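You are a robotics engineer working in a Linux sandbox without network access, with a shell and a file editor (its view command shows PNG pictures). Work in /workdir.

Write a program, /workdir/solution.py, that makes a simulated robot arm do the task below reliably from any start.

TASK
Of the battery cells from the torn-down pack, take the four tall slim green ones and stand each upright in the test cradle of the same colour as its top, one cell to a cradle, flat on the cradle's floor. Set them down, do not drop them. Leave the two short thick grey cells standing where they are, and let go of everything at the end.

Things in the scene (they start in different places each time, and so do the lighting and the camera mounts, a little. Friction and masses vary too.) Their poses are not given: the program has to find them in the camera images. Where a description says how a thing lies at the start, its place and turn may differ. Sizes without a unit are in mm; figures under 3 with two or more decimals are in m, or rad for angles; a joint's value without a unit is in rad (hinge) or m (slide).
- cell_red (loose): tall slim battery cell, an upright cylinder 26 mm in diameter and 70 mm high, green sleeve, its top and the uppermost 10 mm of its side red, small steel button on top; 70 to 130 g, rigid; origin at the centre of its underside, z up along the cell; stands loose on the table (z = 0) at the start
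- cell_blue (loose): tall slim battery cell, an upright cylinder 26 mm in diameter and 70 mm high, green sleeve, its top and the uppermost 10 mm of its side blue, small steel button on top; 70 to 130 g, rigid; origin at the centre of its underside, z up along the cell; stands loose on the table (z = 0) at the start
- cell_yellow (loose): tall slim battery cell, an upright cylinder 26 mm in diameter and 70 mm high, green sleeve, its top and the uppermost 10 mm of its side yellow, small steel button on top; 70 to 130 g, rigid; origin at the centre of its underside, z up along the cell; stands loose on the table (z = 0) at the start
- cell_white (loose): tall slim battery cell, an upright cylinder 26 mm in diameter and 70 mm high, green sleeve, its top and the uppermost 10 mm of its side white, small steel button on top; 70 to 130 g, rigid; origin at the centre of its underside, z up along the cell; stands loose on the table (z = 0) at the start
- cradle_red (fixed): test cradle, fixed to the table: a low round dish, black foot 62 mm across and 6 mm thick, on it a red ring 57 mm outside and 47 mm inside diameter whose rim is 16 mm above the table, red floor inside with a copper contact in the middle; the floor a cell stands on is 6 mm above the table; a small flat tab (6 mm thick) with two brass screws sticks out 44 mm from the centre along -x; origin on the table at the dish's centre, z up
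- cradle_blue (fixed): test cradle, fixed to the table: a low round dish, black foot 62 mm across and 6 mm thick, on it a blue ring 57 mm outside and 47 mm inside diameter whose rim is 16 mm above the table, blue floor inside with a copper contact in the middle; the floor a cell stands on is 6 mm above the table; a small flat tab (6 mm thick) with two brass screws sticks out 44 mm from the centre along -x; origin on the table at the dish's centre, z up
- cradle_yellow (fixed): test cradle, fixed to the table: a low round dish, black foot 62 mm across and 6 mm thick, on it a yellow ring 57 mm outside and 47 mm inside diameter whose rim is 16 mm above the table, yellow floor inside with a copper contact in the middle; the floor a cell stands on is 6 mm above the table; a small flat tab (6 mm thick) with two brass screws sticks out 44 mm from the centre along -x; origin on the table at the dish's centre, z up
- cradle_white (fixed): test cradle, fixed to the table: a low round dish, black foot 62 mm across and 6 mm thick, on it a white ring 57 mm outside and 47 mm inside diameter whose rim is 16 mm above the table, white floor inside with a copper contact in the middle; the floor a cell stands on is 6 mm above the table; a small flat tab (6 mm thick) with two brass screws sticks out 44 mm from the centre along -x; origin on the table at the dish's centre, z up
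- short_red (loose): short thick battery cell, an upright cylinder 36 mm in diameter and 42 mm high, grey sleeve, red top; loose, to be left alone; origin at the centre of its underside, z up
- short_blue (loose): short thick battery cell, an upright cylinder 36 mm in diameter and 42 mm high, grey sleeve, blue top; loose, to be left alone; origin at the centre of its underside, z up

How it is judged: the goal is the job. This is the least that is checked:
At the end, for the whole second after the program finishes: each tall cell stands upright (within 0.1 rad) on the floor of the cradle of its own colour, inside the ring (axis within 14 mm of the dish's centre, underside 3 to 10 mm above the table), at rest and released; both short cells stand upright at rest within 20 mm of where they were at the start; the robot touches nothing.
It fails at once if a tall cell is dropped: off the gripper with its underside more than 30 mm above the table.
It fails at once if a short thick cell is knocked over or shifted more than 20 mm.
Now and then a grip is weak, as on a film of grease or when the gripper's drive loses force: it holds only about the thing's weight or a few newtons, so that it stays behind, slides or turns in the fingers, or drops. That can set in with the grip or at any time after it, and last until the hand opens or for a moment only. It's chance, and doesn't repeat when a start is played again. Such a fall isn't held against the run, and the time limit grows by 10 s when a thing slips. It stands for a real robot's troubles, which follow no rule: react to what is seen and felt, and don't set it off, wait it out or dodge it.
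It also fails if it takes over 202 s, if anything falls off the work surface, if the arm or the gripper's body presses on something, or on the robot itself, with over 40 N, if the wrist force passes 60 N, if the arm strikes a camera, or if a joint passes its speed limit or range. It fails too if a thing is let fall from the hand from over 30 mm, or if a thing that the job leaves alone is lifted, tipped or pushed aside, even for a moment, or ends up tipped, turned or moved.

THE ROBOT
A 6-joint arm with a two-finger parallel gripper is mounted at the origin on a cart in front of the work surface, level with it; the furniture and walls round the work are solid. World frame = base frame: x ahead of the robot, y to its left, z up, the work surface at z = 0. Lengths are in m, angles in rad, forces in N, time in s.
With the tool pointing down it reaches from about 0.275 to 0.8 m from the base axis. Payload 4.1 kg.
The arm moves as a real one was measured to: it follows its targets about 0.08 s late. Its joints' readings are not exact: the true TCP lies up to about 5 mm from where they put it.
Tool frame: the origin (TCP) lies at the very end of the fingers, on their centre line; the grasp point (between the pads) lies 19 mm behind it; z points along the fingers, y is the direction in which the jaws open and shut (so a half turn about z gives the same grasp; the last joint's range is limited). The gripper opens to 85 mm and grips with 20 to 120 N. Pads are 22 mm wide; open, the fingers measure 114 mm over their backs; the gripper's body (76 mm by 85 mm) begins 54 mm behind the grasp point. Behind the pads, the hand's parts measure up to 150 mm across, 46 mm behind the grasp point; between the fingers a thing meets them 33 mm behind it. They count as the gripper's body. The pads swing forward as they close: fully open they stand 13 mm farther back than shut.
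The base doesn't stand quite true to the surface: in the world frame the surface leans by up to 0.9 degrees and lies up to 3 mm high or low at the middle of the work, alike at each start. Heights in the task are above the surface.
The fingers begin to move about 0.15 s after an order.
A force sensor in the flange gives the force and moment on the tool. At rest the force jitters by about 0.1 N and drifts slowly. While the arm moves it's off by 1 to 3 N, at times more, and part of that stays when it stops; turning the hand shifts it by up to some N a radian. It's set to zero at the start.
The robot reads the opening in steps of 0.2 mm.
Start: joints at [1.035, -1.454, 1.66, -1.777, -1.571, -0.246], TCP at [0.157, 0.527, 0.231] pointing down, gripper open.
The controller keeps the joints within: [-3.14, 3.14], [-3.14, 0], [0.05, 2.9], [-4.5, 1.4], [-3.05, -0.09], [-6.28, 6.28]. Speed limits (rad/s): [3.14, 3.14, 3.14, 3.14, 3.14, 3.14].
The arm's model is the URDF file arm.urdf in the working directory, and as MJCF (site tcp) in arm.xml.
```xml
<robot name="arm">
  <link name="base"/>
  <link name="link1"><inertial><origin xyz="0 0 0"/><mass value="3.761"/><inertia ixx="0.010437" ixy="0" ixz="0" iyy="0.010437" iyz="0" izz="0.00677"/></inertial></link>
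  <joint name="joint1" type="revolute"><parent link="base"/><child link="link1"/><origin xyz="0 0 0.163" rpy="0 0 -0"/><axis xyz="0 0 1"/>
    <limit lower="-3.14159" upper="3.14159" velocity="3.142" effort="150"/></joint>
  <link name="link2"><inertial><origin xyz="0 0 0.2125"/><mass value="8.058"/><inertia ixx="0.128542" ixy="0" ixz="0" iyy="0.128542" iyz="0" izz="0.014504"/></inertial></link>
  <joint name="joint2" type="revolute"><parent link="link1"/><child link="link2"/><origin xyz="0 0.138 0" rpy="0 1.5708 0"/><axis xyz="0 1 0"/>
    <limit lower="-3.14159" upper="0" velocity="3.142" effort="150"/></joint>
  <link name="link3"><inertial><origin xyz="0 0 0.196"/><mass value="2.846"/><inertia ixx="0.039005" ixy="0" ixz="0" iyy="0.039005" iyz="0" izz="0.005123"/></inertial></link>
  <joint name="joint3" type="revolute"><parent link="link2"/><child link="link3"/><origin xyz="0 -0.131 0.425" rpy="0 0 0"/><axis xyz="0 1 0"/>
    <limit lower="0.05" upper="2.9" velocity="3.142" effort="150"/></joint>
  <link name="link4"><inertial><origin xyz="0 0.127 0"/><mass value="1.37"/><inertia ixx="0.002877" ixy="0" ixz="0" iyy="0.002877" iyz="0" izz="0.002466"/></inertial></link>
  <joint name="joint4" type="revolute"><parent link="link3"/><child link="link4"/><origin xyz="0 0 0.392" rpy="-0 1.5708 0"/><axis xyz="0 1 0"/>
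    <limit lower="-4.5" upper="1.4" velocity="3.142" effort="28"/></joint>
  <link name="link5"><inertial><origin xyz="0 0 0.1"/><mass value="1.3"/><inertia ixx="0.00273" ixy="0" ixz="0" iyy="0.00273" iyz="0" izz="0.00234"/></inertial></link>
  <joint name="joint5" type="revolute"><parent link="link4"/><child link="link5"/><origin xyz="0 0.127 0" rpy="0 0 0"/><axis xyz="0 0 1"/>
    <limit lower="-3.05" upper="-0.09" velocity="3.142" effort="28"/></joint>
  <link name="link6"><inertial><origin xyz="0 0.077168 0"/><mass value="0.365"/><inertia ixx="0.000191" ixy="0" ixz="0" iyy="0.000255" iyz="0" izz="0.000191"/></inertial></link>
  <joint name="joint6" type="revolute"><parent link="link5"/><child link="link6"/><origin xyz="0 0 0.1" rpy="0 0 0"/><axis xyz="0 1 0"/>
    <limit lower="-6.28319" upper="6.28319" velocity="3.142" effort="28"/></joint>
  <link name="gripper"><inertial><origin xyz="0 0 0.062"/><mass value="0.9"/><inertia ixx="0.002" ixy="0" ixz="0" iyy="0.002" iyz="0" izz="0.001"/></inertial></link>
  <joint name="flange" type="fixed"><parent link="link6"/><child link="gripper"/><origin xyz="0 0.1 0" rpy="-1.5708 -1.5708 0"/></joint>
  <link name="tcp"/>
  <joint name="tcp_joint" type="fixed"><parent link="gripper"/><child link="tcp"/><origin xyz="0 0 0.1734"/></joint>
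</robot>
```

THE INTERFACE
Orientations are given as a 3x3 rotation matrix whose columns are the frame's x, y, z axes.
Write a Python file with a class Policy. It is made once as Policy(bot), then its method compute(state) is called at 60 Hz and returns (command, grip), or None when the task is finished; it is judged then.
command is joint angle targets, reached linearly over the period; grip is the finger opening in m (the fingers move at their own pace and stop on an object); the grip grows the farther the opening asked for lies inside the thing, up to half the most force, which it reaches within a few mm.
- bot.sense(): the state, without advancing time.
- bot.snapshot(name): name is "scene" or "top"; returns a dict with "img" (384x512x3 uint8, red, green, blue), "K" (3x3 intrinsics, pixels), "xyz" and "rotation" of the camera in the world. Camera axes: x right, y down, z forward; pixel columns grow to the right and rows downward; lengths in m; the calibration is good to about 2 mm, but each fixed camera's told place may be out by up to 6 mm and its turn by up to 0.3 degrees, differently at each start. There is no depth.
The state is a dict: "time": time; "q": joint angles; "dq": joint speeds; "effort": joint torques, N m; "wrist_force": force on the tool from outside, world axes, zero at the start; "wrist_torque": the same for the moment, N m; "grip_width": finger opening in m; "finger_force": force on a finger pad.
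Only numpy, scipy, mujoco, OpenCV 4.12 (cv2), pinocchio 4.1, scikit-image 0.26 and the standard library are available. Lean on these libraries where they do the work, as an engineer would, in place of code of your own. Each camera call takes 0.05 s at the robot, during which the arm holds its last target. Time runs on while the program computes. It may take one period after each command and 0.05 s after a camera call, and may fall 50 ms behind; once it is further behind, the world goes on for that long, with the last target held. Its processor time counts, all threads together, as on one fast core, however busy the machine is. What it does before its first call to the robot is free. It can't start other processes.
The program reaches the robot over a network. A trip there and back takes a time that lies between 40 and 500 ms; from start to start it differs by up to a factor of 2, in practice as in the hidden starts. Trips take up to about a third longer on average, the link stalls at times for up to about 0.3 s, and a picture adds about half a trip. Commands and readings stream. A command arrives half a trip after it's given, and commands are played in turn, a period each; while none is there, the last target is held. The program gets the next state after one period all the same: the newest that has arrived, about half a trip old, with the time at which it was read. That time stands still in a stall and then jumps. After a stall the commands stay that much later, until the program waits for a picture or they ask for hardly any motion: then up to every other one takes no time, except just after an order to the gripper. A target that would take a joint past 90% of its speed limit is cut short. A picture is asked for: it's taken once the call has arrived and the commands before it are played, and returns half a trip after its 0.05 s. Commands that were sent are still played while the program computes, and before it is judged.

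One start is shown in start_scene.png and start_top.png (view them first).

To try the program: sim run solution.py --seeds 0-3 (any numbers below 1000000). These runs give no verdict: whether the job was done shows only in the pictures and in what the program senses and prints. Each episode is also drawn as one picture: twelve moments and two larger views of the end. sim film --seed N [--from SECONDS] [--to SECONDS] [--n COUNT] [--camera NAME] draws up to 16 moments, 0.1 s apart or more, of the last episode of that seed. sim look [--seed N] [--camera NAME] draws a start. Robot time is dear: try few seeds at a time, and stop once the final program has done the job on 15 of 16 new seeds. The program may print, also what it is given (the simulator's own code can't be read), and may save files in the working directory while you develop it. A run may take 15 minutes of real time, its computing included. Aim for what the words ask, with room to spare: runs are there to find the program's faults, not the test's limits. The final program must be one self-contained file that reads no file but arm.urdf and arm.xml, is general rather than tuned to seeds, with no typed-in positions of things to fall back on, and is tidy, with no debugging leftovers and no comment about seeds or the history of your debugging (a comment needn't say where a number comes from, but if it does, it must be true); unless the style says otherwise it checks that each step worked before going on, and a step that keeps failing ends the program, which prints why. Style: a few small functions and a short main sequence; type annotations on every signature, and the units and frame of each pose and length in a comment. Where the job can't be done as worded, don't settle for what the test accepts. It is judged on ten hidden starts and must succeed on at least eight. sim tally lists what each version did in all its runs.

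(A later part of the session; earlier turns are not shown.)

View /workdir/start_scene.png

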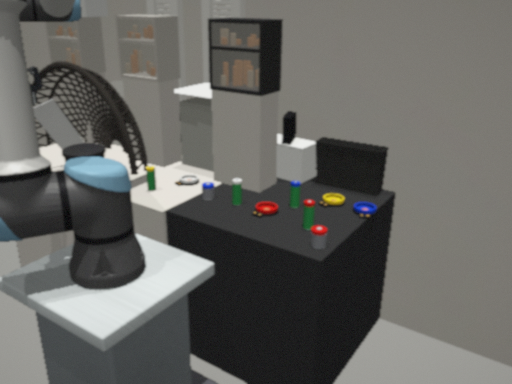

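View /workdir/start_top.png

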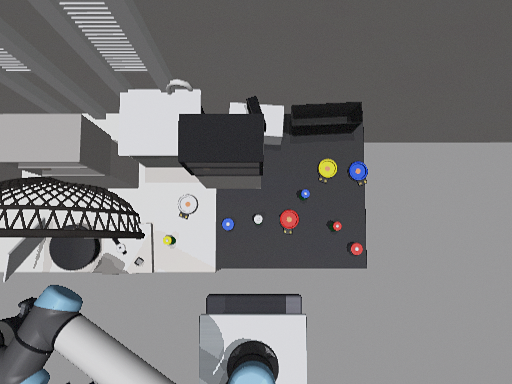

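```bash
cd /workdir; cat > solution.py <<'E'
"""Stand the four tall battery cells in the test cradles of their colours.

The top camera is first aligned with the arm. Then, until every cell is seen in its cradle:
look, plan one move clear of everything, grip, carry, feel for the floor, let go.

Units are m, rad, N and s. Positions are in the world (base) frame unless stated otherwise.
A "pose" of the hand is [x, y, z, yaw, tilt]: the grasp point, the heading about world z, and
the lean from the vertical towards that heading. The jaws' axis always stays level.
"""
from __future__ import annotations

from dataclasses import dataclass, replace
from itertools import product
from typing import Any, Generator, Iterable

import cv2
import mujoco
import numpy as np
from scipy.interpolate import BPoly, CubicSpline
from scipy.optimize import least_squares, linprog
from scipy.spatial.transform import Rotation
from skimage.measure import label, regionprops
from skimage.registration import phase_cross_correlation

Array = np.ndarray
Steps = Generator[None, None, Any]  # an action; it yields once per control period

RATE = 60  # Hz
COLOURS = ("red", "blue", "yellow", "white")
HUES = {"red": (-20, 12), "copper": (12, 45), "yellow": (42, 72), "green": (95, 170),
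        "blue": (210, 250), "wrist cap": (185, 212)}  # degrees

# Things as coloured layers (from, to, radius), m along the thing's own axis, lowest first.
LAYERS = {"cell": ((0, .060, .013), (.060, .070, .013), (.070, .0715, .0045)),
          "short": ((0, .034, .018), (.034, .042, .018), (.042, .0435, .0055)),
          "cradle": ((0, .006, .031), (.006, .016, .0285), (.006, .0065, .007))}
CELL_RADIUS, CELL_HEIGHT = .013, .070  # m
FLOOR, RIM = .006, .016  # m, a cradle's floor and rim above the table
PLAY = .0105  # m, how far off centre a cell can stand inside the ring
TABLE_LEAN = .016  # rad, the most the table leans in the world frame

# The fixed furniture, measured from the camera pictures: (x0, x1, y0, y1, top), m, world.
TABLE = (.284, .760, -.341, .305, 0.)
FURNITURE = ((.527, .630, -.031, .147, .480),  # shelf
             (.545, .760, .147, .360, .260),  # cabinet
             (.527, .760, .360, .750, .500),  # left shelf
             (.655, .760, -.085, .060, .210),  # box
             (.690, .760, -.310, -.085, .140),  # rack
             (.365, .530, .290, .750, .380),  # fan
             (.260, .430, .303, .750, .040),  # fan's plinth
             (.260, .430, .380, .750, .250),  # fan's motor
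             (.760, .800, -.750, .750, 1.))  # back wall

# Envelopes, m, in each link's frame: capsules (from, to, radius), and for the gripper
# boxes (half x, half y, z from, z to).
CAPSULES = {"link1": [((0, 0, -.10), (0, 0, .02), .062)],
            "link2": [((0, -.10, 0), (0, .02, 0), .062), ((0, 0, 0), (0, 0, .40), .052)],
            "link3": [((0, .02, 0), (0, .14, 0), .058), ((0, 0, 0), (0, 0, .39), .040)],
            "link4": [((0, -.03, 0), (0, .12, 0), .042)],
            "link5": [((0, 0, -.03), (0, 0, .10), .042), ((0, -.03, .1), (0, .07, .1), .042)]}
HAND_BOXES = ((.038, .0425, 0, .101), (.020, .075, .063, .121), (.018, .055, .121, .135))
FINGER_BOX = (.012, .043, .135, .1734)
GRASP_DEPTH, PAD_HALF = .019, .011  # m, grasp point behind the TCP; half a pad's width
GRASP_Z = .1734 - GRASP_DEPTH  # m, grasp point in the gripper's frame
WRIST_CAP = .288  # m, middle of the wrist's round blue cap behind the grasp point

OPEN = .052  # m
SHUT = .025  # m; a light grip, so that a knock slides the cell and spares the wrist
HOVER = .165  # m, height of the grasp point in transit
PARK = np.array([.22, .22, HOVER])  # m, where the arm hides nothing from either camera
CALIBRATION_STOPS = ((.35, .15), (.40, -.04), (.44, -.24))  # m, x and y of the hand
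AMPLE, LEAST = .018, .003  # m, clearance that is sought and the least that is accepted
MAX_TRIES = 5  # moves per cell


class Failure(Exception):
    """The job cannot go on."""


def frame(yaw: float, pitch: float) -> Array:
    """World orientation whose z axis leans by `pitch` towards the heading `yaw`."""
    return Rotation.from_euler("ZY", (yaw, pitch)).as_matrix()


@dataclass(frozen=True, eq=False)
class Thing:
    kind: str  # a key of LAYERS
    colour: str
    base: Array  # m, world, centre of the underside
    yaw: float = 0.  # rad, heading towards which the top leans
    pitch: float = 0.  # rad, 0 when upright

    def point(self, local: Any) -> Array:
        """World position of points given in the thing's frame, m."""
        return self.base + np.asarray(local) @ frame(self.yaw, self.pitch).T

    def distance(self, xyz: Array) -> float:
        """Level distance from the base to a world position, m."""
        return float(np.linalg.norm(self.base[:2] - xyz[:2]))


# ---------------------------------------------------------------- seeing

@dataclass(frozen=True)
class View:
    img: Array  # RGB
    K: Array  # intrinsics, pixels
    xyz: Array  # m, world
    rotation: Array  # camera axes in the world

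    def project(self, points: Array) -> Array:
        """Pixels (column, row) of world points."""
        rays = (points - self.xyz) @ self.rotation @ self.K.T
        return rays[..., :2] / rays[..., 2:]

    def hit(self, pixel: Any, z: float) -> Array:
        """World point at height z (m) that is seen at a pixel (column, row)."""
        ray = self.rotation @ np.linalg.solve(self.K, [*pixel, 1.])
        return self.xyz + ray * (z - self.xyz[2]) / ray[2]

    def sample(self, points: Array) -> Array:
        """RGB seen where world points project."""
        where = self.project(points).reshape(1, -1, 2).astype(np.float32)
        return cv2.remap(self.img, where, None, cv2.INTER_LINEAR).reshape(points.shape)


def is_colour(rgb: Array, name: str) -> Array:
    hsv = cv2.cvtColor(np.float32(rgb).reshape(-1, 1, 3), cv2.COLOR_RGB2HSV)
    hue, saturation, value = np.moveaxis(hsv.reshape(rgb.shape), -1, 0)
    if name == "white":
        return (saturation < .22) & (value > 110)
    low, high = HUES[name]
    vivid = saturation > (.12 if name == "wrist cap" else .25)
    return ((hue - low) % 360 < high - low) & vivid & (saturation * value > 14)


def blobs(top: View, colour: str, z: float, least: float, most: float) -> list[tuple[Array, Any]]:
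    """World centres and regions of patches over the table, `least` to `most` m across at z."""
    found = []
    scale = (top.xyz[2] - z) / top.K[0, 0]  # m per pixel
    for region in regionprops(label(is_colour(top.img, colour))):
        if region.area > 2 and least < 2 * scale * np.sqrt(region.area_filled / np.pi) < most:
            centre = top.hit(region.centroid[::-1], z)
            if TABLE[0] < centre[0] < TABLE[1] and TABLE[2] < centre[1] < TABLE[3]:
                found.append((centre, region))
    return found


def outline_distance(view: View, thing: Thing, layer: tuple, pixels: Array) -> Array:
    """How far pixels lie outside a layer's outline, in pixels; negative inside."""
    turn = np.linspace(0, 2 * np.pi, 20, endpoint=False)
    ring = layer[2] * np.c_[np.cos(turn), np.sin(turn), 0 * turn]
    rims = view.project(thing.point(np.r_[ring + (0, 0, layer[0]), ring + (0, 0, layer[1])]))
    hull = rims[cv2.convexHull(np.float32(rims), returnPoints=False)[:, 0]]
    normals = (np.roll(hull, -1, 0) - hull)[:, ::-1] * (1, -1)
    normals /= np.linalg.norm(normals, axis=1, keepdims=True)
    return (pixels @ normals.T - (hull * normals).sum(1)).max(-1)


def layer_shares(view: View, thing: Thing, pixels: Array) -> Array:
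    """Share of each pixel taken by the background (column 0) and by each layer."""
    shares = np.ones((len(pixels), 1))
    for layer in LAYERS[thing.kind]:
        cover = np.clip(.5 - outline_distance(view, thing, layer, pixels) / 1.2, 0, 1)[:, None]
        shares = np.c_[shares * (1 - cover), cover]
    return shares


def pixels_near(view: View, thing: Thing, margin: float) -> Array:
    """Pixels (column, row) on a thing or within `margin` pixels of it."""
    grid = np.mgrid[-24:25, -24:25].reshape(2, -1).T + view.project(thing.point((0, 0, .03)))
    grid = np.clip(grid.round().astype(int), 0, np.array(view.img.shape[1::-1]) - 1)
    gaps = [outline_distance(view, thing, layer, grid) for layer in LAYERS[thing.kind]]
    return grid[np.min(gaps, 0) < margin]


def fit(top: View, thing: Thing) -> tuple[Thing, Array, Array]:
    """Shift a thing until its layers match the picture; also their mean RGB and areas (px)."""
    for margin in (3., 2.):
        pixels = pixels_near(top, thing, margin)
        rgb = top.img[pixels[:, 1], pixels[:, 0]].astype(float)
        seen = rgb - .6 * rgb.mean(1, keepdims=True)  # less brightness, so less of the shadows

        def misfit(mm: Array) -> Array:
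            moved = replace(thing, base=thing.base + np.r_[mm, 0] / 1000)
            shares = layer_shares(top, moved, pixels)
            return (shares @ np.linalg.lstsq(shares, seen, rcond=1e-3)[0] - seen).ravel()

        shift = least_squares(misfit, [.1, .1], bounds=(-8, 8), xtol=1e-2, max_nfev=12).x
        thing = replace(thing, base=thing.base + np.r_[shift, 0] / 1000)
    weights = layer_shares(top, thing, pixels)[:, 1:] ** 3
    return thing, weights.T @ rgb / (weights.sum(0)[:, None] + 1e-9), weights.sum(0)


def on_table(xyz: Array, z: float = 0.) -> Array:
    return np.array([xyz[0], xyz[1], z])


def ring_points(thing: Thing, radius: float, height: float) -> Array:
    """World points on a circle round a thing's axis; radius and height in m."""
    turn = np.linspace(0, 2 * np.pi, 24, endpoint=False)
    return thing.point(np.c_[radius * np.cos(turn), radius * np.sin(turn), 0 * turn + height])


def find_cradles(top: View) -> dict[str, Thing]:
    """Each empty cradle: a disc of its colour, or that colour all round a copper contact."""
    contacts = blobs(top, "copper", FLOOR, .007, .022)
    cradles = {}
    for colour in COLOURS:
        seeds = [Thing("cradle", colour, on_table(centre))
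                 for centre, _ in blobs(top, colour, RIM, .050, .066) or contacts]
        scores = [is_colour(top.sample(ring_points(s, .016, FLOOR)), colour).mean() for s in seeds]
        if max(scores, default=0) < .75:
            raise Failure(f"the {colour} cradle is not seen")
        cradles[colour] = fit(top, seeds[int(np.argmax(scores))])[0]
    return cradles


def find_shorts(top: View) -> list[Thing]:
    shorts = [Thing("short", colour, on_table(centre)) for colour in ("red", "blue")
              for centre, _ in blobs(top, colour, .042, .032, .044)]
    if len(shorts) != 2:
        raise Failure(f"{len(shorts)} short cells are seen, not 2")
    return shorts


def sleeve_points(scene: View, base: Array, heights: Array) -> Array:
    """World points up the side of an upright cell that faces the camera; heights in m."""
    facing = on_table(scene.xyz - base)
    return base + CELL_RADIUS * facing / np.linalg.norm(facing) + np.outer(heights, (0, 0, 1))


def find_standing(top: View, scene: View, cradles: dict[str, Thing]) -> dict[str, Thing]:
    """Upright cells, sought at coloured tops, beside slivers of green and in the cradles."""
    seeds = [centre for colour in COLOURS for centre, _ in blobs(top, colour, .07, .022, .031)]
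    for centre, _ in blobs(top, "green", .02, .005, .030):
        outward = on_table(centre - top.xyz)
        seeds.append(centre + .007 * outward / np.linalg.norm(outward))
    seeds += [cradle.base for cradle in cradles.values()]
    cells: dict[str, Thing] = {}
    for seed in seeds:
        if any(cell.distance(seed) < .02 for cell in cells.values()):
            continue
        cradled = any(cradle.distance(seed) < .02 for cradle in cradles.values())
        cell, (sleeve, cap, button), areas = fit(
            top, Thing("cell", "", on_table(seed, FLOOR if cradled else 0.)))
        if areas[0] > 3:
            green = is_colour(sleeve, "green")
        else:  # straight under the top camera the sleeve shows only from the side
            side = scene.sample(sleeve_points(scene, cell.base, np.linspace(.02, .055, 8)))
            green = is_colour(side, "green").mean() > .4 and not is_colour(button, "copper")
        for colour in COLOURS:
            if green and is_colour(cap, colour):
                cells.setdefault(colour, replace(cell, colour=colour))
    return cells


def lay_on_support(centre: Array, yaw: float, colour: str, cradles: dict[str, Thing]) -> Thing:
    """A fallen cell with its middle over `centre`, as low as table and cradles let it rest."""
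    along, across = np.mgrid[-.033:.033:23j, -.011:.011:7j].reshape(2, -1)  # m, from the middle
    under = on_table(centre) + np.c_[along, across, 0 * along] @ frame(yaw, 0).T
    radius = np.min([np.linalg.norm(under - c.base, axis=1) for c in cradles.values()], 0)
    ground = np.select([radius < .0235, radius < .0285], [FLOOR, RIM], 0.)
    lowest = ground + np.sqrt(CELL_RADIUS ** 2 - across ** 2)  # m, of the axis
    height, slope = linprog([1, 0], -np.c_[1 + 0 * along, along], -lowest,
                            bounds=[(0, None), (-.6, .6)]).x
    cell = Thing("cell", colour, on_table(centre, height), yaw, np.pi / 2 - np.arctan(slope))
    return replace(cell, base=cell.point((0, 0, -CELL_HEIGHT / 2)))


def find_fallen(top: View, before: View, colours: list[str],
                cradles: dict[str, Thing]) -> dict[str, Thing]:
    """Lying cells: long green patches. The top is the end where a colour has newly appeared."""
    cells = {}
    for centre, region in blobs(top, "green", CELL_RADIUS, .031, .060):
        row, column = region.centroid
        ahead = top.hit((column + np.sin(region.orientation), row + np.cos(region.orientation)),
                        CELL_RADIUS) - centre
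        options = []
        for colour, sign in product(colours, (1, -1)):
            heading = sign * ahead / np.linalg.norm(ahead)
            yaw = float(np.arctan2(heading[1], heading[0]))
            cell = lay_on_support(centre + .005 * heading, yaw, colour, cradles)
            middle = top.hit((column, row), cell.point((0, 0, .03))[2]) + .005 * heading
            cell = lay_on_support(middle, yaw, colour, cradles)
            cap = cell.point(list(product([0.], np.linspace(-.009, .009, 7), (.063, .065, .067))))
            change = np.abs(top.sample(cap).astype(float) - before.sample(cap)).max(1)
            options.append((np.mean(is_colour(top.sample(cap), colour) * (20 + change)), cell))
        if options:
            cell = max(options, key=lambda option: option[0])[1]
            cells[cell.colour] = cell
    return cells


def align_top(top: View, sightings: list[tuple[Array, Array]]) -> View:
    """Correct the camera's pose from (world point, pixel) pairs, within its told accuracy."""
    def moved(sigmas: Array) -> View:
        turn = Rotation.from_rotvec(.0025 * sigmas[3:]).as_matrix()
        return replace(top, xyz=top.xyz + .003 * sigmas[:3], rotation=turn @ top.rotation)

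    def misfit(sigmas: Array) -> Array:
        errors = [(moved(sigmas).project(point) - pixel) / .5 for point, pixel in sightings]
        return np.concatenate([*errors, sigmas])

    return moved(least_squares(misfit, np.zeros(6)).x)


def sleeve_picture(scene: View, cells: Iterable[Thing]) -> Array:
    """How much of each pixel should be green sleeve, 0 to 1."""
    picture = np.zeros(scene.img.shape[:2], np.float32)
    for cell in sorted(cells, key=lambda cell: -cell.distance(scene.xyz)):
        pixels = pixels_near(scene, cell, 1.)
        shares = layer_shares(scene, cell, pixels)
        where = pixels[:, 1], pixels[:, 0]
        picture[where] = picture[where] * shares[:, 0] + shares[:, 1]
    return picture


def greenness(rgb: Array) -> Array:
    return np.clip(rgb[..., 1].astype(float) - np.maximum(rgb[..., 0], rgb[..., 2]), 0, None)


def align_scene(scene: View, cells: Iterable[Thing]) -> View:
    """Shift the scene camera's principal point so that the sleeves appear where they stand."""
    seen = greenness(scene.img) * is_colour(scene.img, "green")
    rows, columns = phase_cross_correlation(seen, sleeve_picture(scene, cells),
                                            upsample_factor=5, normalization=None)[0]
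    return replace(scene, K=scene.K + [[0, 0, columns], [0, 0, rows], [0, 0, 0]])


def measure_slide(scene: View, base: Array, others: list[Thing]) -> tuple[float, float] | None:
    """Least and most (m) that a held cell hangs below `base`; None if it is not seen there.

    The two differ where another cell's sleeve continues this one in the picture.
    """
    slides = np.arange(-.012, .040, .001)
    points = sleeve_points(scene, base, -slides)
    green = greenness(scene.sample(points))
    if green[:4].mean() < 12:
        return None
    end = int(np.argmax(np.r_[green[4:] < green[:4].mean() / 2, True])) + 3
    behind = replace(scene, img=cv2.dilate(sleeve_picture(scene, others), np.ones((3, 3))))
    columns, rows = scene.project(points[:end + 1]).round().astype(int).T
    own = slides[:end + 1][behind.img[rows, columns] < .1]
    return float(max(own, default=0.)), float(slides[end])


# ---------------------------------------------------------------- planning

@dataclass(frozen=True)
class Grasp:
    lean: float  # rad, the hand's tilt less the cell's pitch
    offset: float  # m, grasp point along the cell's x
    height: float  # m, grasp point along the cell's axis

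    def pose(self, cell: Thing) -> Array:
        """The hand's pose when it holds the cell this way."""
        return np.r_[cell.point((self.offset, 0, self.height)), cell.yaw, cell.pitch + self.lean]


def at_height(pose: Array, z: float) -> Array:
    return np.r_[pose[:2], z, pose[3:]]


def build_model(things: list[Thing], held: Grasp | None) -> mujoco.MjModel:
    """Arm, furniture, things and the held cell; contacts report gaps of up to AMPLE."""
    spec = mujoco.MjSpec.from_file("arm.xml")
    shape = mujoco.mjtGeom
    obstacle, table, trunk = 1, 2, 4  # collision bits

    def add(body: str, kind: Any, is_a: int, meets: int, **geometry: Any) -> None:
        spec.body(body).add_geom(type=kind, contype=is_a, conaffinity=meets,
                                 margin=AMPLE, **geometry)

    for x0, x1, y0, y1, top in (TABLE, *FURNITURE):
        add("world", shape.mjGEOM_BOX, obstacle if top else table, 0,
            pos=((x0 + x1) / 2, (y0 + y1) / 2, top - .5), size=((x1 - x0) / 2, (y1 - y0) / 2, .5))
    for thing in things:
        layers = np.array(LAYERS[thing.kind])
        add("world", shape.mjGEOM_CYLINDER, obstacle, 0, size=(layers[0, 2], 0, 0),
            fromto=thing.point([(0, 0, 0), (0, 0, layers[:, 1].max())]).ravel())
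    for link, capsules in CAPSULES.items():
        for start, end, radius in capsules:
            inner = link in ("link1", "link2", "link3")
            add(link, shape.mjGEOM_CAPSULE, trunk if inner else 0, obstacle | table,
                fromto=(*start, *end), size=(radius, 0, 0))
    for box in (*HAND_BOXES, FINGER_BOX):
        half_x, half_y, z0, z1 = box
        add("gripper", shape.mjGEOM_BOX, 0, obstacle | trunk | (0 if box is FINGER_BOX else table),
            pos=(0, 0, (z0 + z1) / 2), size=(half_x, half_y, (z1 - z0) / 2))
    if held:
        ends = np.array([(-held.offset, 0, z - held.height) for z in (0, CELL_HEIGHT)])
        ends = ends @ frame(0, held.lean) * (1, -1, -1) + (0, 0, GRASP_Z)  # m, gripper frame
        add("gripper", shape.mjGEOM_CYLINDER, 0, obstacle, fromto=ends.ravel(),
            size=(CELL_RADIUS, 0, 0))
    return spec.compile()


class Planner:
    """Kinematics and clearances of the arm among the furniture and the given things."""

    def __init__(self, things: list[Thing], held: Grasp | None = None) -> None:
        self.model = build_model(things, held)
        self.data = mujoco.MjData(self.model)

    def forward(self, q: Array) -> tuple[Array, Array]:
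        """World position of the grasp point (m) and orientation of the tool."""
        self.data.qpos[:] = q
        mujoco.mj_kinematics(self.model, self.data)
        rotation = self.data.site_xmat[0].reshape(3, 3).copy()
        return self.data.site_xpos[0] - GRASP_DEPTH * rotation[:, 2], rotation

    def inverse(self, pose: Array, q: Array | None = None) -> Array | None:
        """Joints for a pose, elbow up, searched from `q`; None if it is out of reach."""
        if q is None:
            swing = np.arctan2(pose[1], pose[0]) - .3
            q = np.array([swing, -1.5, 2., -2.07, -np.pi / 2, swing - pose[3]])
        goal = frame(*pose[3:]) * (1, -1, -1)
        jacobian = np.zeros((6, 6))
        for _ in range(40):
            point, rotation = self.forward(q)
            error = np.r_[pose[:3] - point, cv2.Rodrigues(goal @ rotation.T)[0][:, 0]]
            if np.abs(error).max() < 2e-5:
                low, high = self.model.jnt_range.T
                return q if np.all((q > low + .1) & (q < high - .1)) else None
            mujoco.mj_comPos(self.model, self.data)
            mujoco.mj_jac(self.model, self.data, jacobian[:3], jacobian[3:], point,
                          self.model.site_bodyid[0])
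            step = np.linalg.lstsq(jacobian, error, rcond=1e-4)[0]
            q = q + step / max(1., np.abs(step).max() / .4)
        return None

    def clearance(self, q: Array | None) -> float:
        """Smallest gap (m) between the arm and anything else, up to AMPLE."""
        if q is None:
            return -np.inf
        self.forward(q)
        mujoco.mj_collision(self.model, self.data)
        return float(self.data.contact.dist.min(initial=AMPLE))

    def roomiest(self, grasp: Grasp, options: list[Thing]) -> tuple[float, Thing]:
        """The first option with ample room for the hand, or else the one with the most."""
        best = (-np.inf, options[0])
        for option in options:
            pose = grasp.pose(option)
            gap = self.clearance(self.inverse(pose))
            if gap > best[0]:
                gap = min(gap, self.clearance(self.inverse(at_height(pose, HOVER))))
                best = max(best, (gap, option), key=lambda pair: pair[0])
            if best[0] >= AMPLE:
                break
        return best

    def trace(self, poses: Array, q: Array) -> Array | None:
        """Joints along a row of poses that starts at joints `q`."""
        path = []
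        for pose in poses:
            q = self.inverse(pose, q)
            if q is None:
                return None
            path.append(q)
        return np.array(path)

    def route(self, start: Array, goal: Array, q: Array) -> Array:
        """Poses from start to goal, drawn back from the furniture no more than is needed."""
        best = (-np.inf, np.empty(0))
        for aside, back in product((0., .08, -.08), (0., .08, .16, .28)):  # m
            controls = np.array([start, start, start, goal, goal, goal])
            controls[1:5, 0] = np.maximum(controls[1:5, 0] - back, .33)
            controls[2:4, 1] -= aside
            poses = BPoly(controls[:, None], [0, 1])(np.linspace(0, 1, 41))
            path = self.trace(poses, q)
            if path is not None:
                gaps = [self.clearance(joints) for joints in path]
                if min(gaps) > min(gaps[0], gaps[-1]) - .002:
                    return poses
                best = max(best, (min(gaps), poses), key=lambda pair: pair[0])
        if best[0] < LEAST:
            raise Failure(f"no clear way to {goal.round(3)}")
        return best[1]


def turned(cell: Thing, near: float) -> list[Thing]:
    """A cell at all headings, those nearest to `near` (rad) first."""
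    yaws = sorted(np.linspace(-np.pi, np.pi, 25), key=lambda yaw: abs(yaw - near))
    return [replace(cell, yaw=yaw) for yaw in yaws]


def free_spots(things: list[Thing]) -> list[Array]:
    """The few places on the table (m, world) farthest from things, furniture and edges."""
    x, y = np.mgrid[.34:.62:.02, -.28:.26:.02].reshape(2, -1)
    room = [x - TABLE[0], y - TABLE[2]]
    room += [np.hypot(x - t.base[0], y - t.base[1]) - .03 for t in things]
    room += [np.hypot(x - np.clip(x, x0, x1), y - np.clip(y, y0, y1))
             for x0, x1, y0, y1, _ in FURNITURE]
    return [np.array([x[i], y[i], 0.]) for i in np.argsort(-np.min(room, 0))[:5]]


@dataclass(frozen=True)
class Move:
    grasp: Grasp
    source: Thing  # the cell as it is
    target: Thing  # the cell as it is to be
    gap: float  # m, the hand's clearance at either end


def best_move(planner: Planner, grasps: list[Grasp], sources: list[Thing],
              targets: list[Thing]) -> Move:
    """The move with the most room; later grasps have to gain some to be preferred."""
    best = Move(grasps[0], sources[0], targets[0], -np.inf)
    for grasp in grasps:
        gap, source = planner.roomiest(grasp, sources)
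        if gap > best.gap + .001:
            nearest = sorted(targets, key=lambda target: abs(target.yaw - source.yaw))
            target_gap, target = planner.roomiest(grasp, nearest)
            if min(gap, target_gap) > best.gap + .001:
                best = Move(grasp, source, target, min(gap, target_gap))
        if best.gap >= AMPLE - .001:
            break
    return best


def lying_grasps(cell: Thing, tilts: tuple[float, ...]) -> list[Grasp]:
    """Grasps at these tilts (rad) with the pads' lowest corner 11 mm below the cell's axis."""
    return [Grasp(tilt - cell.pitch, .011 - GRASP_DEPTH * np.cos(tilt) - PAD_HALF * abs(np.sin(tilt)),
                  height) for tilt, height in product(tilts, (.048, .058, .038))]


def plan_move(cell: Thing, cradle: Thing, others: list[Thing], yaw: float) -> Move:
    """Into the cradle if upright; else stand it on the table, or first lay it more handily."""
    planner = Planner(others)
    if cell.pitch == 0:
        grasps = [Grasp(lean, 0., .052) for lean in (0., .2, -.2, .4, -.4, .6, -.6)]
        seated = replace(cell, base=on_table(cradle.base, FLOOR))
        return best_move(planner, grasps, turned(cell, yaw), turned(seated, yaw))
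    spots = free_spots(others)
    stood = [option for spot in spots for option in turned(Thing("cell", cell.colour, spot), 0.)]
    move = best_move(planner, lying_grasps(cell, (.8, .65, .5)), [cell], stood)
    if move.gap >= LEAST:
        return move
    laid = [Thing("cell", cell.colour, spot + frame(heading, 0) @ (-.035, 0, CELL_RADIUS),
                  heading, np.pi / 2) for spot in spots for heading in (-np.pi / 2, np.pi / 2)]
    laid = [option for option in laid
            if planner.roomiest(lying_grasps(option, (.8,))[0], [option])[0] > .01] or laid
    return best_move(planner, lying_grasps(cell, (0., .3, -.3, -.6)), [cell], laid)


# ---------------------------------------------------------------- acting

class Robot:
    """The arm's targets, its newest readings and its cameras."""

    def __init__(self, bot: Any) -> None:
        self.bot = bot
        self.state = bot.sense()
        self.planner = Planner([])
        self.q = np.array(self.state["q"])  # rad, joint targets
        self.opening = OPEN  # m
        point, rotation = self.planner.forward(self.q)
        self.pose = np.r_[point, np.arctan2(rotation[1, 0], rotation[0, 0]), 0.]
        self.cameras = {name: View(**bot.snapshot(name)) for name in ("top", "scene")}

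    def look(self, name: str) -> View:
        """A new picture, with the camera's corrected calibration."""
        return replace(self.cameras[name], img=self.bot.snapshot(name)["img"])

    def sensed_height(self) -> float:
        """Height of the grasp point (m, world) in the newest reading."""
        return float(self.planner.forward(self.state["q"])[0][2])

    def holds(self) -> bool:
        return self.state["finger_force"] > 8 and .022 < self.state["grip_width"] < .030

    def wait(self, seconds: float) -> Steps:
        for _ in range(round(seconds * RATE)):
            yield

    def settle(self) -> Steps:
        """Wait until the readings show the arm at rest on its target."""
        for _ in range(3 * RATE):
            if np.abs(self.state["q"] - self.q).max() < .002 and np.abs(self.state["dq"]).max() < .02:
                return
            yield
        raise Failure("the arm does not reach its target")

    def follow(self, poses: Array, speed: float) -> Steps:
        """Go smoothly along poses; at most `speed` m/s at the hand and 1.7 rad/s at a joint."""
        path = self.planner.trace(poses, self.q)
        if path is None:
            raise Failure(f"{poses[-1].round(3)} is out of reach")
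        spans = np.maximum(np.linalg.norm(np.diff(poses[:, :3], axis=0), axis=1) / speed,
                           np.abs(np.diff(path, axis=0)).max(1) / 1.7) + 1e-6  # s at full speed
        spline = CubicSpline(np.r_[0, np.cumsum(spans)] / spans.sum(), path)
        phase = np.linspace(0, np.pi, round(RATE * (np.pi / 2 * spans.sum() + .25)))
        for self.q in spline((1 - np.cos(phase)) / 2):
            yield
        self.pose = poses[-1]

    def travel(self, goal: Array, planner: Planner) -> Steps:
        yield from self.follow(planner.route(self.pose, goal, self.q), .5)

    def go_to_height(self, z: float) -> Steps:
        """Move the grasp point straight up or down to z (m, world)."""
        yield from self.follow(np.linspace(self.pose, at_height(self.pose, z), 8), .2)

    def feel_down(self, lowest: float) -> Steps:
        """Creep down to `lowest` (m, world); returns the height of first contact, or None.

        The target is never more than 1.5 mm below the sensed height, which bounds the force
        however late the readings come.
        """
        yield from self.settle()
        rest = self.state["wrist_force"][2]
        while (height := self.sensed_height()) > lowest + .0005:
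            if self.state["wrist_force"][2] - rest > 3.5:
                return height
            z = np.clip(height - .0015, max(lowest, self.pose[2] - .012 / RATE), self.pose[2])
            self.pose = at_height(self.pose, z)
            self.q = self.planner.inverse(self.pose, self.q)
            yield
        return None

    def close(self) -> Steps:
        """Shut the fingers; returns whether they hold a cell firmly."""
        self.opening = SHUT
        for _ in range(2 * RATE):
            yield
            if self.holds():
                return True
        return False

    def release(self) -> Steps:
        """Open the fingers and rise to transit height."""
        self.opening = OPEN
        for _ in range(3 * RATE):
            yield
            if self.state["grip_width"] > OPEN - .008:
                return (yield from self.go_to_height(HOVER))
        raise Failure("the gripper does not open")


def calibrate_top(robot: Robot) -> Steps:
    """Show the wrist's cap to the top camera and correct the camera's pose to match the arm."""
    sightings = []
    for x, y in CALIBRATION_STOPS:
        yield from robot.travel(np.array([x, y, HOVER, 0., 0.]), robot.planner)
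        yield from robot.wait(.15)
        top = robot.look("top")
        cap = robot.pose[:3] + (0, 0, WRIST_CAP)
        sightings += [(cap, top.project(centre))
                      for centre, _ in blobs(top, "wrist cap", cap[2], .068, .086)
                      if np.linalg.norm(centre - cap) < .025]
    if len(sightings) < 2:
        raise Failure("the top camera does not see the wrist")
    robot.cameras["top"] = align_top(robot.cameras["top"], sightings)


def survey(robot: Robot, cradles: dict[str, Thing], things: list[Thing]) -> Steps:
    """Draw the arm out of view and find all four cells, at rest."""
    yield from robot.travel(np.r_[PARK, 0., 0.], Planner(things))
    earlier: dict[str, Thing] = {}
    for _ in range(8):
        top = robot.look("top")
        cells = find_standing(top, robot.look("scene"), cradles)
        missing = [colour for colour in COLOURS if colour not in cells]
        fallen = find_fallen(top, robot.cameras["top"], missing, cradles)
        if all(colour in fallen and colour in earlier
               and fallen[colour].distance(earlier[colour].base) < .002 for colour in missing):
            return cells | fallen
        earlier = fallen
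    raise Failure(f"not found at rest on the table: the {' and '.join(missing)} cell")


def pick_up(robot: Robot, move: Move, others: list[Thing]) -> Steps:
    """Grip the cell and lift it; returns False, with the hand open, if the grip is not firm."""
    pose = move.grasp.pose(move.source)
    yield from robot.travel(at_height(pose, HOVER), Planner([*others, move.source]))
    if move.source.pitch == 0:
        yield from robot.go_to_height(pose[2])
    else:  # the fingertips have to come close to the table, so feel for it
        yield from robot.go_to_height(pose[2] + .006)
        contact = yield from robot.feel_down(pose[2] - .008)
        yield from robot.go_to_height(pose[2] if contact is None else contact + .004)
    if not (yield from robot.close()):
        yield from robot.release()
        return False
    yield from robot.go_to_height(HOVER)
    return True


def check_hold(robot: Robot, move: Move, cell: Thing, others: list[Thing]) -> Steps:
    """Least and most (m) that the cell has slid down in the hand over `cell`; None if lost."""
    slide = (0., 0.)
    if cell.pitch == 0:
        yield from robot.wait(.15)
        base = cell.base + (0, 0, robot.pose[2] - move.grasp.pose(cell)[2])  # m, world
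        slide = measure_slide(robot.look("scene"), base, [t for t in others if t.kind == "cell"])
    yield from robot.settle()
    print("DBG hold", slide, robot.state["finger_force"], robot.state["grip_width"], robot.state["time"])
    if slide is None and robot.state["finger_force"] > .1:
        return 0., .040  # felt but not seen: it may hang as low as the pads allow
    return slide


def set_down(robot: Robot, height: float, doubt: float, slide: tuple[float, float]) -> Steps:
    """Lower the cell onto what should meet it with the grasp point at `height` (m, world).

    Returns False, still holding it, if it meets something higher than `doubt` (m) explains.
    """
    highest = height + doubt + (slide[1] + .003 if slide[1] > .004 else 0.)
    yield from robot.go_to_height(highest + .002)
    contact = yield from robot.feel_down(height - doubt)
    print("DBG contact", contact and round(1000 * (contact - height), 1), robot.pose.round(3), robot.state["time"])
    if contact is not None:
        yield from robot.go_to_height(contact)
    return True


def carry_out(robot: Robot, move: Move, others: list[Thing]) -> Steps:
    """Make one move; returns what went wrong, or None. The hand ends open and raised."""
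    if not (yield from pick_up(robot, move, others)):
        return "no firm grip"
    trouble, place = None, move.source
    slide = yield from check_hold(robot, move, place, others)
    if slide is not None and (slide[0] > .006 or not robot.holds()):
        trouble = "it slips, so it is put back"
    elif slide is not None:
        place = move.target
        yield from robot.travel(at_height(move.grasp.pose(place), HOVER), Planner(others, move.grasp))
        slide = yield from check_hold(robot, move, place, others)
    if slide is None:
        trouble = "it is no longer in the hand"
    else:
        doubt = .003 + TABLE_LEAN * place.distance(move.source.base)  # m
        yield from set_down(robot, move.grasp.pose(place)[2], doubt, slide)
    yield from robot.release()
    return trouble


def is_seated(cell: Thing, cradle: Thing) -> bool:
    return cell.pitch == 0 and cell.distance(cradle.base) < PLAY


def job(robot: Robot) -> Steps:
    """The main sequence."""
    yield from calibrate_top(robot)
    cradles = find_cradles(robot.cameras["top"])
    fixtures = [*cradles.values(), *find_shorts(robot.cameras["top"])]
    cells = find_standing(robot.cameras["top"], robot.cameras["scene"], cradles)
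    if len(cells) < len(COLOURS):
        cells = yield from survey(robot, cradles, fixtures)
    robot.cameras["scene"] = align_scene(robot.cameras["scene"], cells.values())
    tries = dict.fromkeys(COLOURS, 0)
    while todo := [cell for colour, cell in cells.items() if not is_seated(cell, cradles[colour])]:
        move, others = choose_move(todo, cradles, [*fixtures, *cells.values()], robot.pose)
        colour = move.source.colour
        tries[colour] += 1
        if tries[colour] > MAX_TRIES:
            raise Failure(f"the {colour} cell is not in its cradle after {MAX_TRIES} tries")
        print("DBG move", colour, move.source.base.round(3), round(move.source.pitch, 2), move.target.base.round(3), move.grasp, round(move.gap, 4))
        trouble = yield from carry_out(robot, move, others)
        if trouble:
            print(f"{colour} cell: {trouble}")
        cells = yield from survey(robot, cradles, others)
    print("All four cells stand in their cradles; mm off centre:",
          {colour: round(1000 * cell.distance(cradles[colour].base), 1) for colour, cell in cells.items()})


def choose_move(todo: list[Thing], cradles: dict[str, Thing], things: list[Thing],
                pose: Array) -> tuple[Move, list[Thing]]:
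    """The next move and the things it must avoid: the nearest cell that has room to be moved."""
    options = []
    for cell in sorted(todo, key=lambda cell: (cell.pitch == 0, cell.distance(pose))):
        cradle = cradles[cell.colour]
        others = [thing for thing in things if thing is not cell]
        if cell.pitch == 0 and any(t.kind == "cell" and cradle.distance(t.point((0, 0, .035))) < .05
                                   for t in others):
            continue
        options.append((plan_move(cell, cradle, others, pose[3]), others))
        if options[-1][0].gap > AMPLE / 2:
            break
    if not options or max(move.gap for move, _ in options) < LEAST:
        raise Failure("there is no room for the hand to move any cell that is left")
    return max(options, key=lambda option: option[0].gap)


class Policy:
    def __init__(self, bot: Any) -> None:
        self.robot = Robot(bot)
        self.steps = job(self.robot)

    def compute(self, state: dict[str, Any]) -> tuple[Array, float] | None:
        self.robot.state = state
        try:
            next(self.steps)
        except StopIteration:
            return None
        except Failure as failure:
            print(f"Stopped: {failure}")
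            return None
        return self.robot.q, self.robot.opening
E
cat > t4.py <<'E'
from solution import *
import pickle,glob,time
np.set_printoptions(precision=3,suppress=True,linewidth=200)
ims=[]
for i,f in enumerate(sorted(glob.glob('cap/*'))):
    d=pickle.load(open(f,'rb')); top,scene=View(**d['top']),View(**d['scene'])
    t=time.process_time()
    cr=find_cradles(top); sh=find_shorts(top); t1=time.process_time(); ce=find_standing(top,scene,cr); t2=time.process_time()
    s2=align_scene(scene,ce.values())
    print(i,len(cr),len(sh),len(ce),'%.2f %.2f %.2f'%(t1-t,t2-t1,time.process_time()-t2),(s2.K-scene.K)[:2,2])
    im=cv2.resize(top.img[125:265,135:385,::-1],None,fx=4,fy=4,interpolation=cv2.INTER_NEAREST)
    for th in [*cr.values(),*sh,*ce.values()]:
        l=LAYERS[th.kind][1]
        for p in top.project(ring_points(th,l[2],l[1])): cv2.circle(im,tuple(((p-(135,125)+.5)*4).astype(int)),1,(255,0,255),-1)
    ims.append(im)
    things=[*cr.values(),*sh,*ce.values()]
    for c,cell in ce.items():
        t=time.process_time(); oth=[x for x in things if x is not cell]
        m=plan_move(cell,cr[c],oth,0.); t1=time.process_time()
        park=np.r_[PARK,0,0]; a=at_height(m.grasp.pose(m.source),HOVER); b=at_height(m.grasp.pose(m.target),HOVER); g=[]
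        for s,e,P in((park,a,Planner(things)),(a,b,Planner(oth,m.grasp)),(b,park,Planner(oth))):
            q=P.inverse(s); g.append(min(P.clearance(x) for x in P.trace(P.route(s,e,q),q)))
        if m.gap<.017 or m.grasp.lean or min(g)<.016: print('   ',c,cell.base,cr[c].base,'lean',m.grasp.lean,'gap %.3f'%m.gap,'yaw %.2f %.2f'%(m.source.yaw,m.target.yaw),np.array(g),'%.2f %.2f'%(t1-t,time.process_time()-t1))
cv2.imwrite('a.png',np.vstack([np.hstack([ims[j] for j in r]) for r in ([5,6],[9,12],[14,15])]))
E
OMP_NUM_THREADS=1 python t4.py
```

View /workdir/a.png

```text
0 4 2 4 0.18 0.28 0.03 [ 3.8 -0.2]
    yellow [0.439 0.029 0.   ] [ 0.481 -0.058  0.   ] lean 0.2 gap 0.018 yaw -2.36 -2.36 [0.018 0.018 0.018] 0.02 0.05
1 4 2 4 0.16 0.26 0.03 [ 0.4 -0.6]
    blue [0.418 0.258 0.   ] [ 0.439 -0.15   0.   ] lean 0.4 gap 0.013 yaw -1.57 -1.83 [0.013 0.013 0.018] 0.05 0.06
    white [ 0.428 -0.075  0.   ] [ 0.632 -0.156  0.   ] lean 0.4 gap 0.018 yaw -0.79 -3.14 [0.018 0.018 0.018] 0.04 0.06
2 4 2 4 0.17 0.26 0.02 [-3.  -0.6]
    yellow [ 0.481 -0.031  0.   ] [0.386 0.235 0.   ] lean 0.2 gap 0.018 yaw -3.14 -1.83 [0.018 0.018 0.018] 0.02 0.06
3 4 2 4 0.17 0.25 0.02 [-3.   0.6]
4 4 2 4 0.16 0.26 0.02 [ 0.2 -0.8]
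    red [0.489 0.211 0.   ] [ 0.478 -0.232  0.   ] lean 0.0 gap 0.004 yaw 3.14 3.14 [0.004 0.004 0.018] 0.05 0.07
5 4 2 4 0.16 0.27 0.02 [-0.4 -0.4]
    blue [0.416 0.233 0.   ] [ 0.589 -0.196  0.   ] lean 0.2 gap 0.018 yaw -1.31 -1.31 [0.018 0.018 0.018] 0.01 0.08
6 4 2 2 0.17 0.34 0.02 [-2.2 -2.2]
7 4 2 4 0.15 0.25 0.02 [ 0.2 -2. ]
    red [0.349 0.262 0.   ] [ 0.358 -0.228  0.   ] lean 0.4 gap 0.012 yaw -1.83 -1.83 [0.012 0.012 0.018] 0.05 0.06
8 4 2 4 0.15 0.23 0.02 [-0.6  0.6]
    yellow [ 0.47  -0.041  0.   ] [ 0.379 -0.193  0.   ] lean 0.2 gap 0.016 yaw 2.88 2.88 [0.018 0.018 0.018] 0.06 0.04
    white [ 0.643 -0.228  0.   ] [ 0.466 -0.126  0.   ] lean 0.2 gap 0.018 yaw -3.14 -2.62 [0.018 0.018 0.018] 0.02 0.06
9 4 2 4 0.16 0.25 0.02 [-2.2 -0.8]
    red [ 0.475 -0.04   0.   ] [ 0.39  -0.269  0.   ] lean 0.2 gap 0.018 yaw -2.62 -2.62 [0.018 0.018 0.018] 0.02 0.04
10 4 2 4 0.17 0.26 0.02 [ 0.8 -2.2]
    white [0.423 0.058 0.   ] [0.384 0.256 0.   ] lean 0.4 gap 0.015 yaw -1.57 -1.57 [0.018 0.015 0.015] 0.06 0.06
11 4 2 4 0.16 0.25 0.02 [2.  0.2]
    blue [ 0.529 -0.147  0.   ] [ 0.632 -0.169  0.   ] lean 0.4 gap 0.018 yaw 0.00 -2.88 [0.018 0.018 0.018] 0.03 0.06
    white [0.468 0.205 0.   ] [ 0.402 -0.224  0.   ] lean 0.6 gap 0.018 yaw -2.62 -2.62 [0.018 0.018 0.018] 0.04 0.07
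12 4 2 4 0.14 0.22 0.02 [-0.2  0.8]
    red [0.381 0.243 0.   ] [0.443 0.156 0.   ] lean 0.2 gap 0.018 yaw -1.57 -2.36 [0.018 0.018 0.017] 0.02 0.07
13 4 2 4 0.15 0.23 0.02 [-0.2 -0.6]
    yellow [ 0.59  -0.188  0.   ] [0.385 0.275 0.   ] lean 0.4 gap -0.003 yaw -2.36 -1.57 [ 0.018 -0.003 -0.003] 0.07 0.08
14 4 2 4 0.16 0.25 0.02 [-0.2 -1.6]
    white [0.472 0.156 0.   ] [ 0.592 -0.317  0.   ] lean 0.2 gap 0.018 yaw 2.62 2.62 [0.018 0.018 0.018] 0.02 0.06
15 4 2 2 0.14 0.24 0.02 [2.8 0.4]
```

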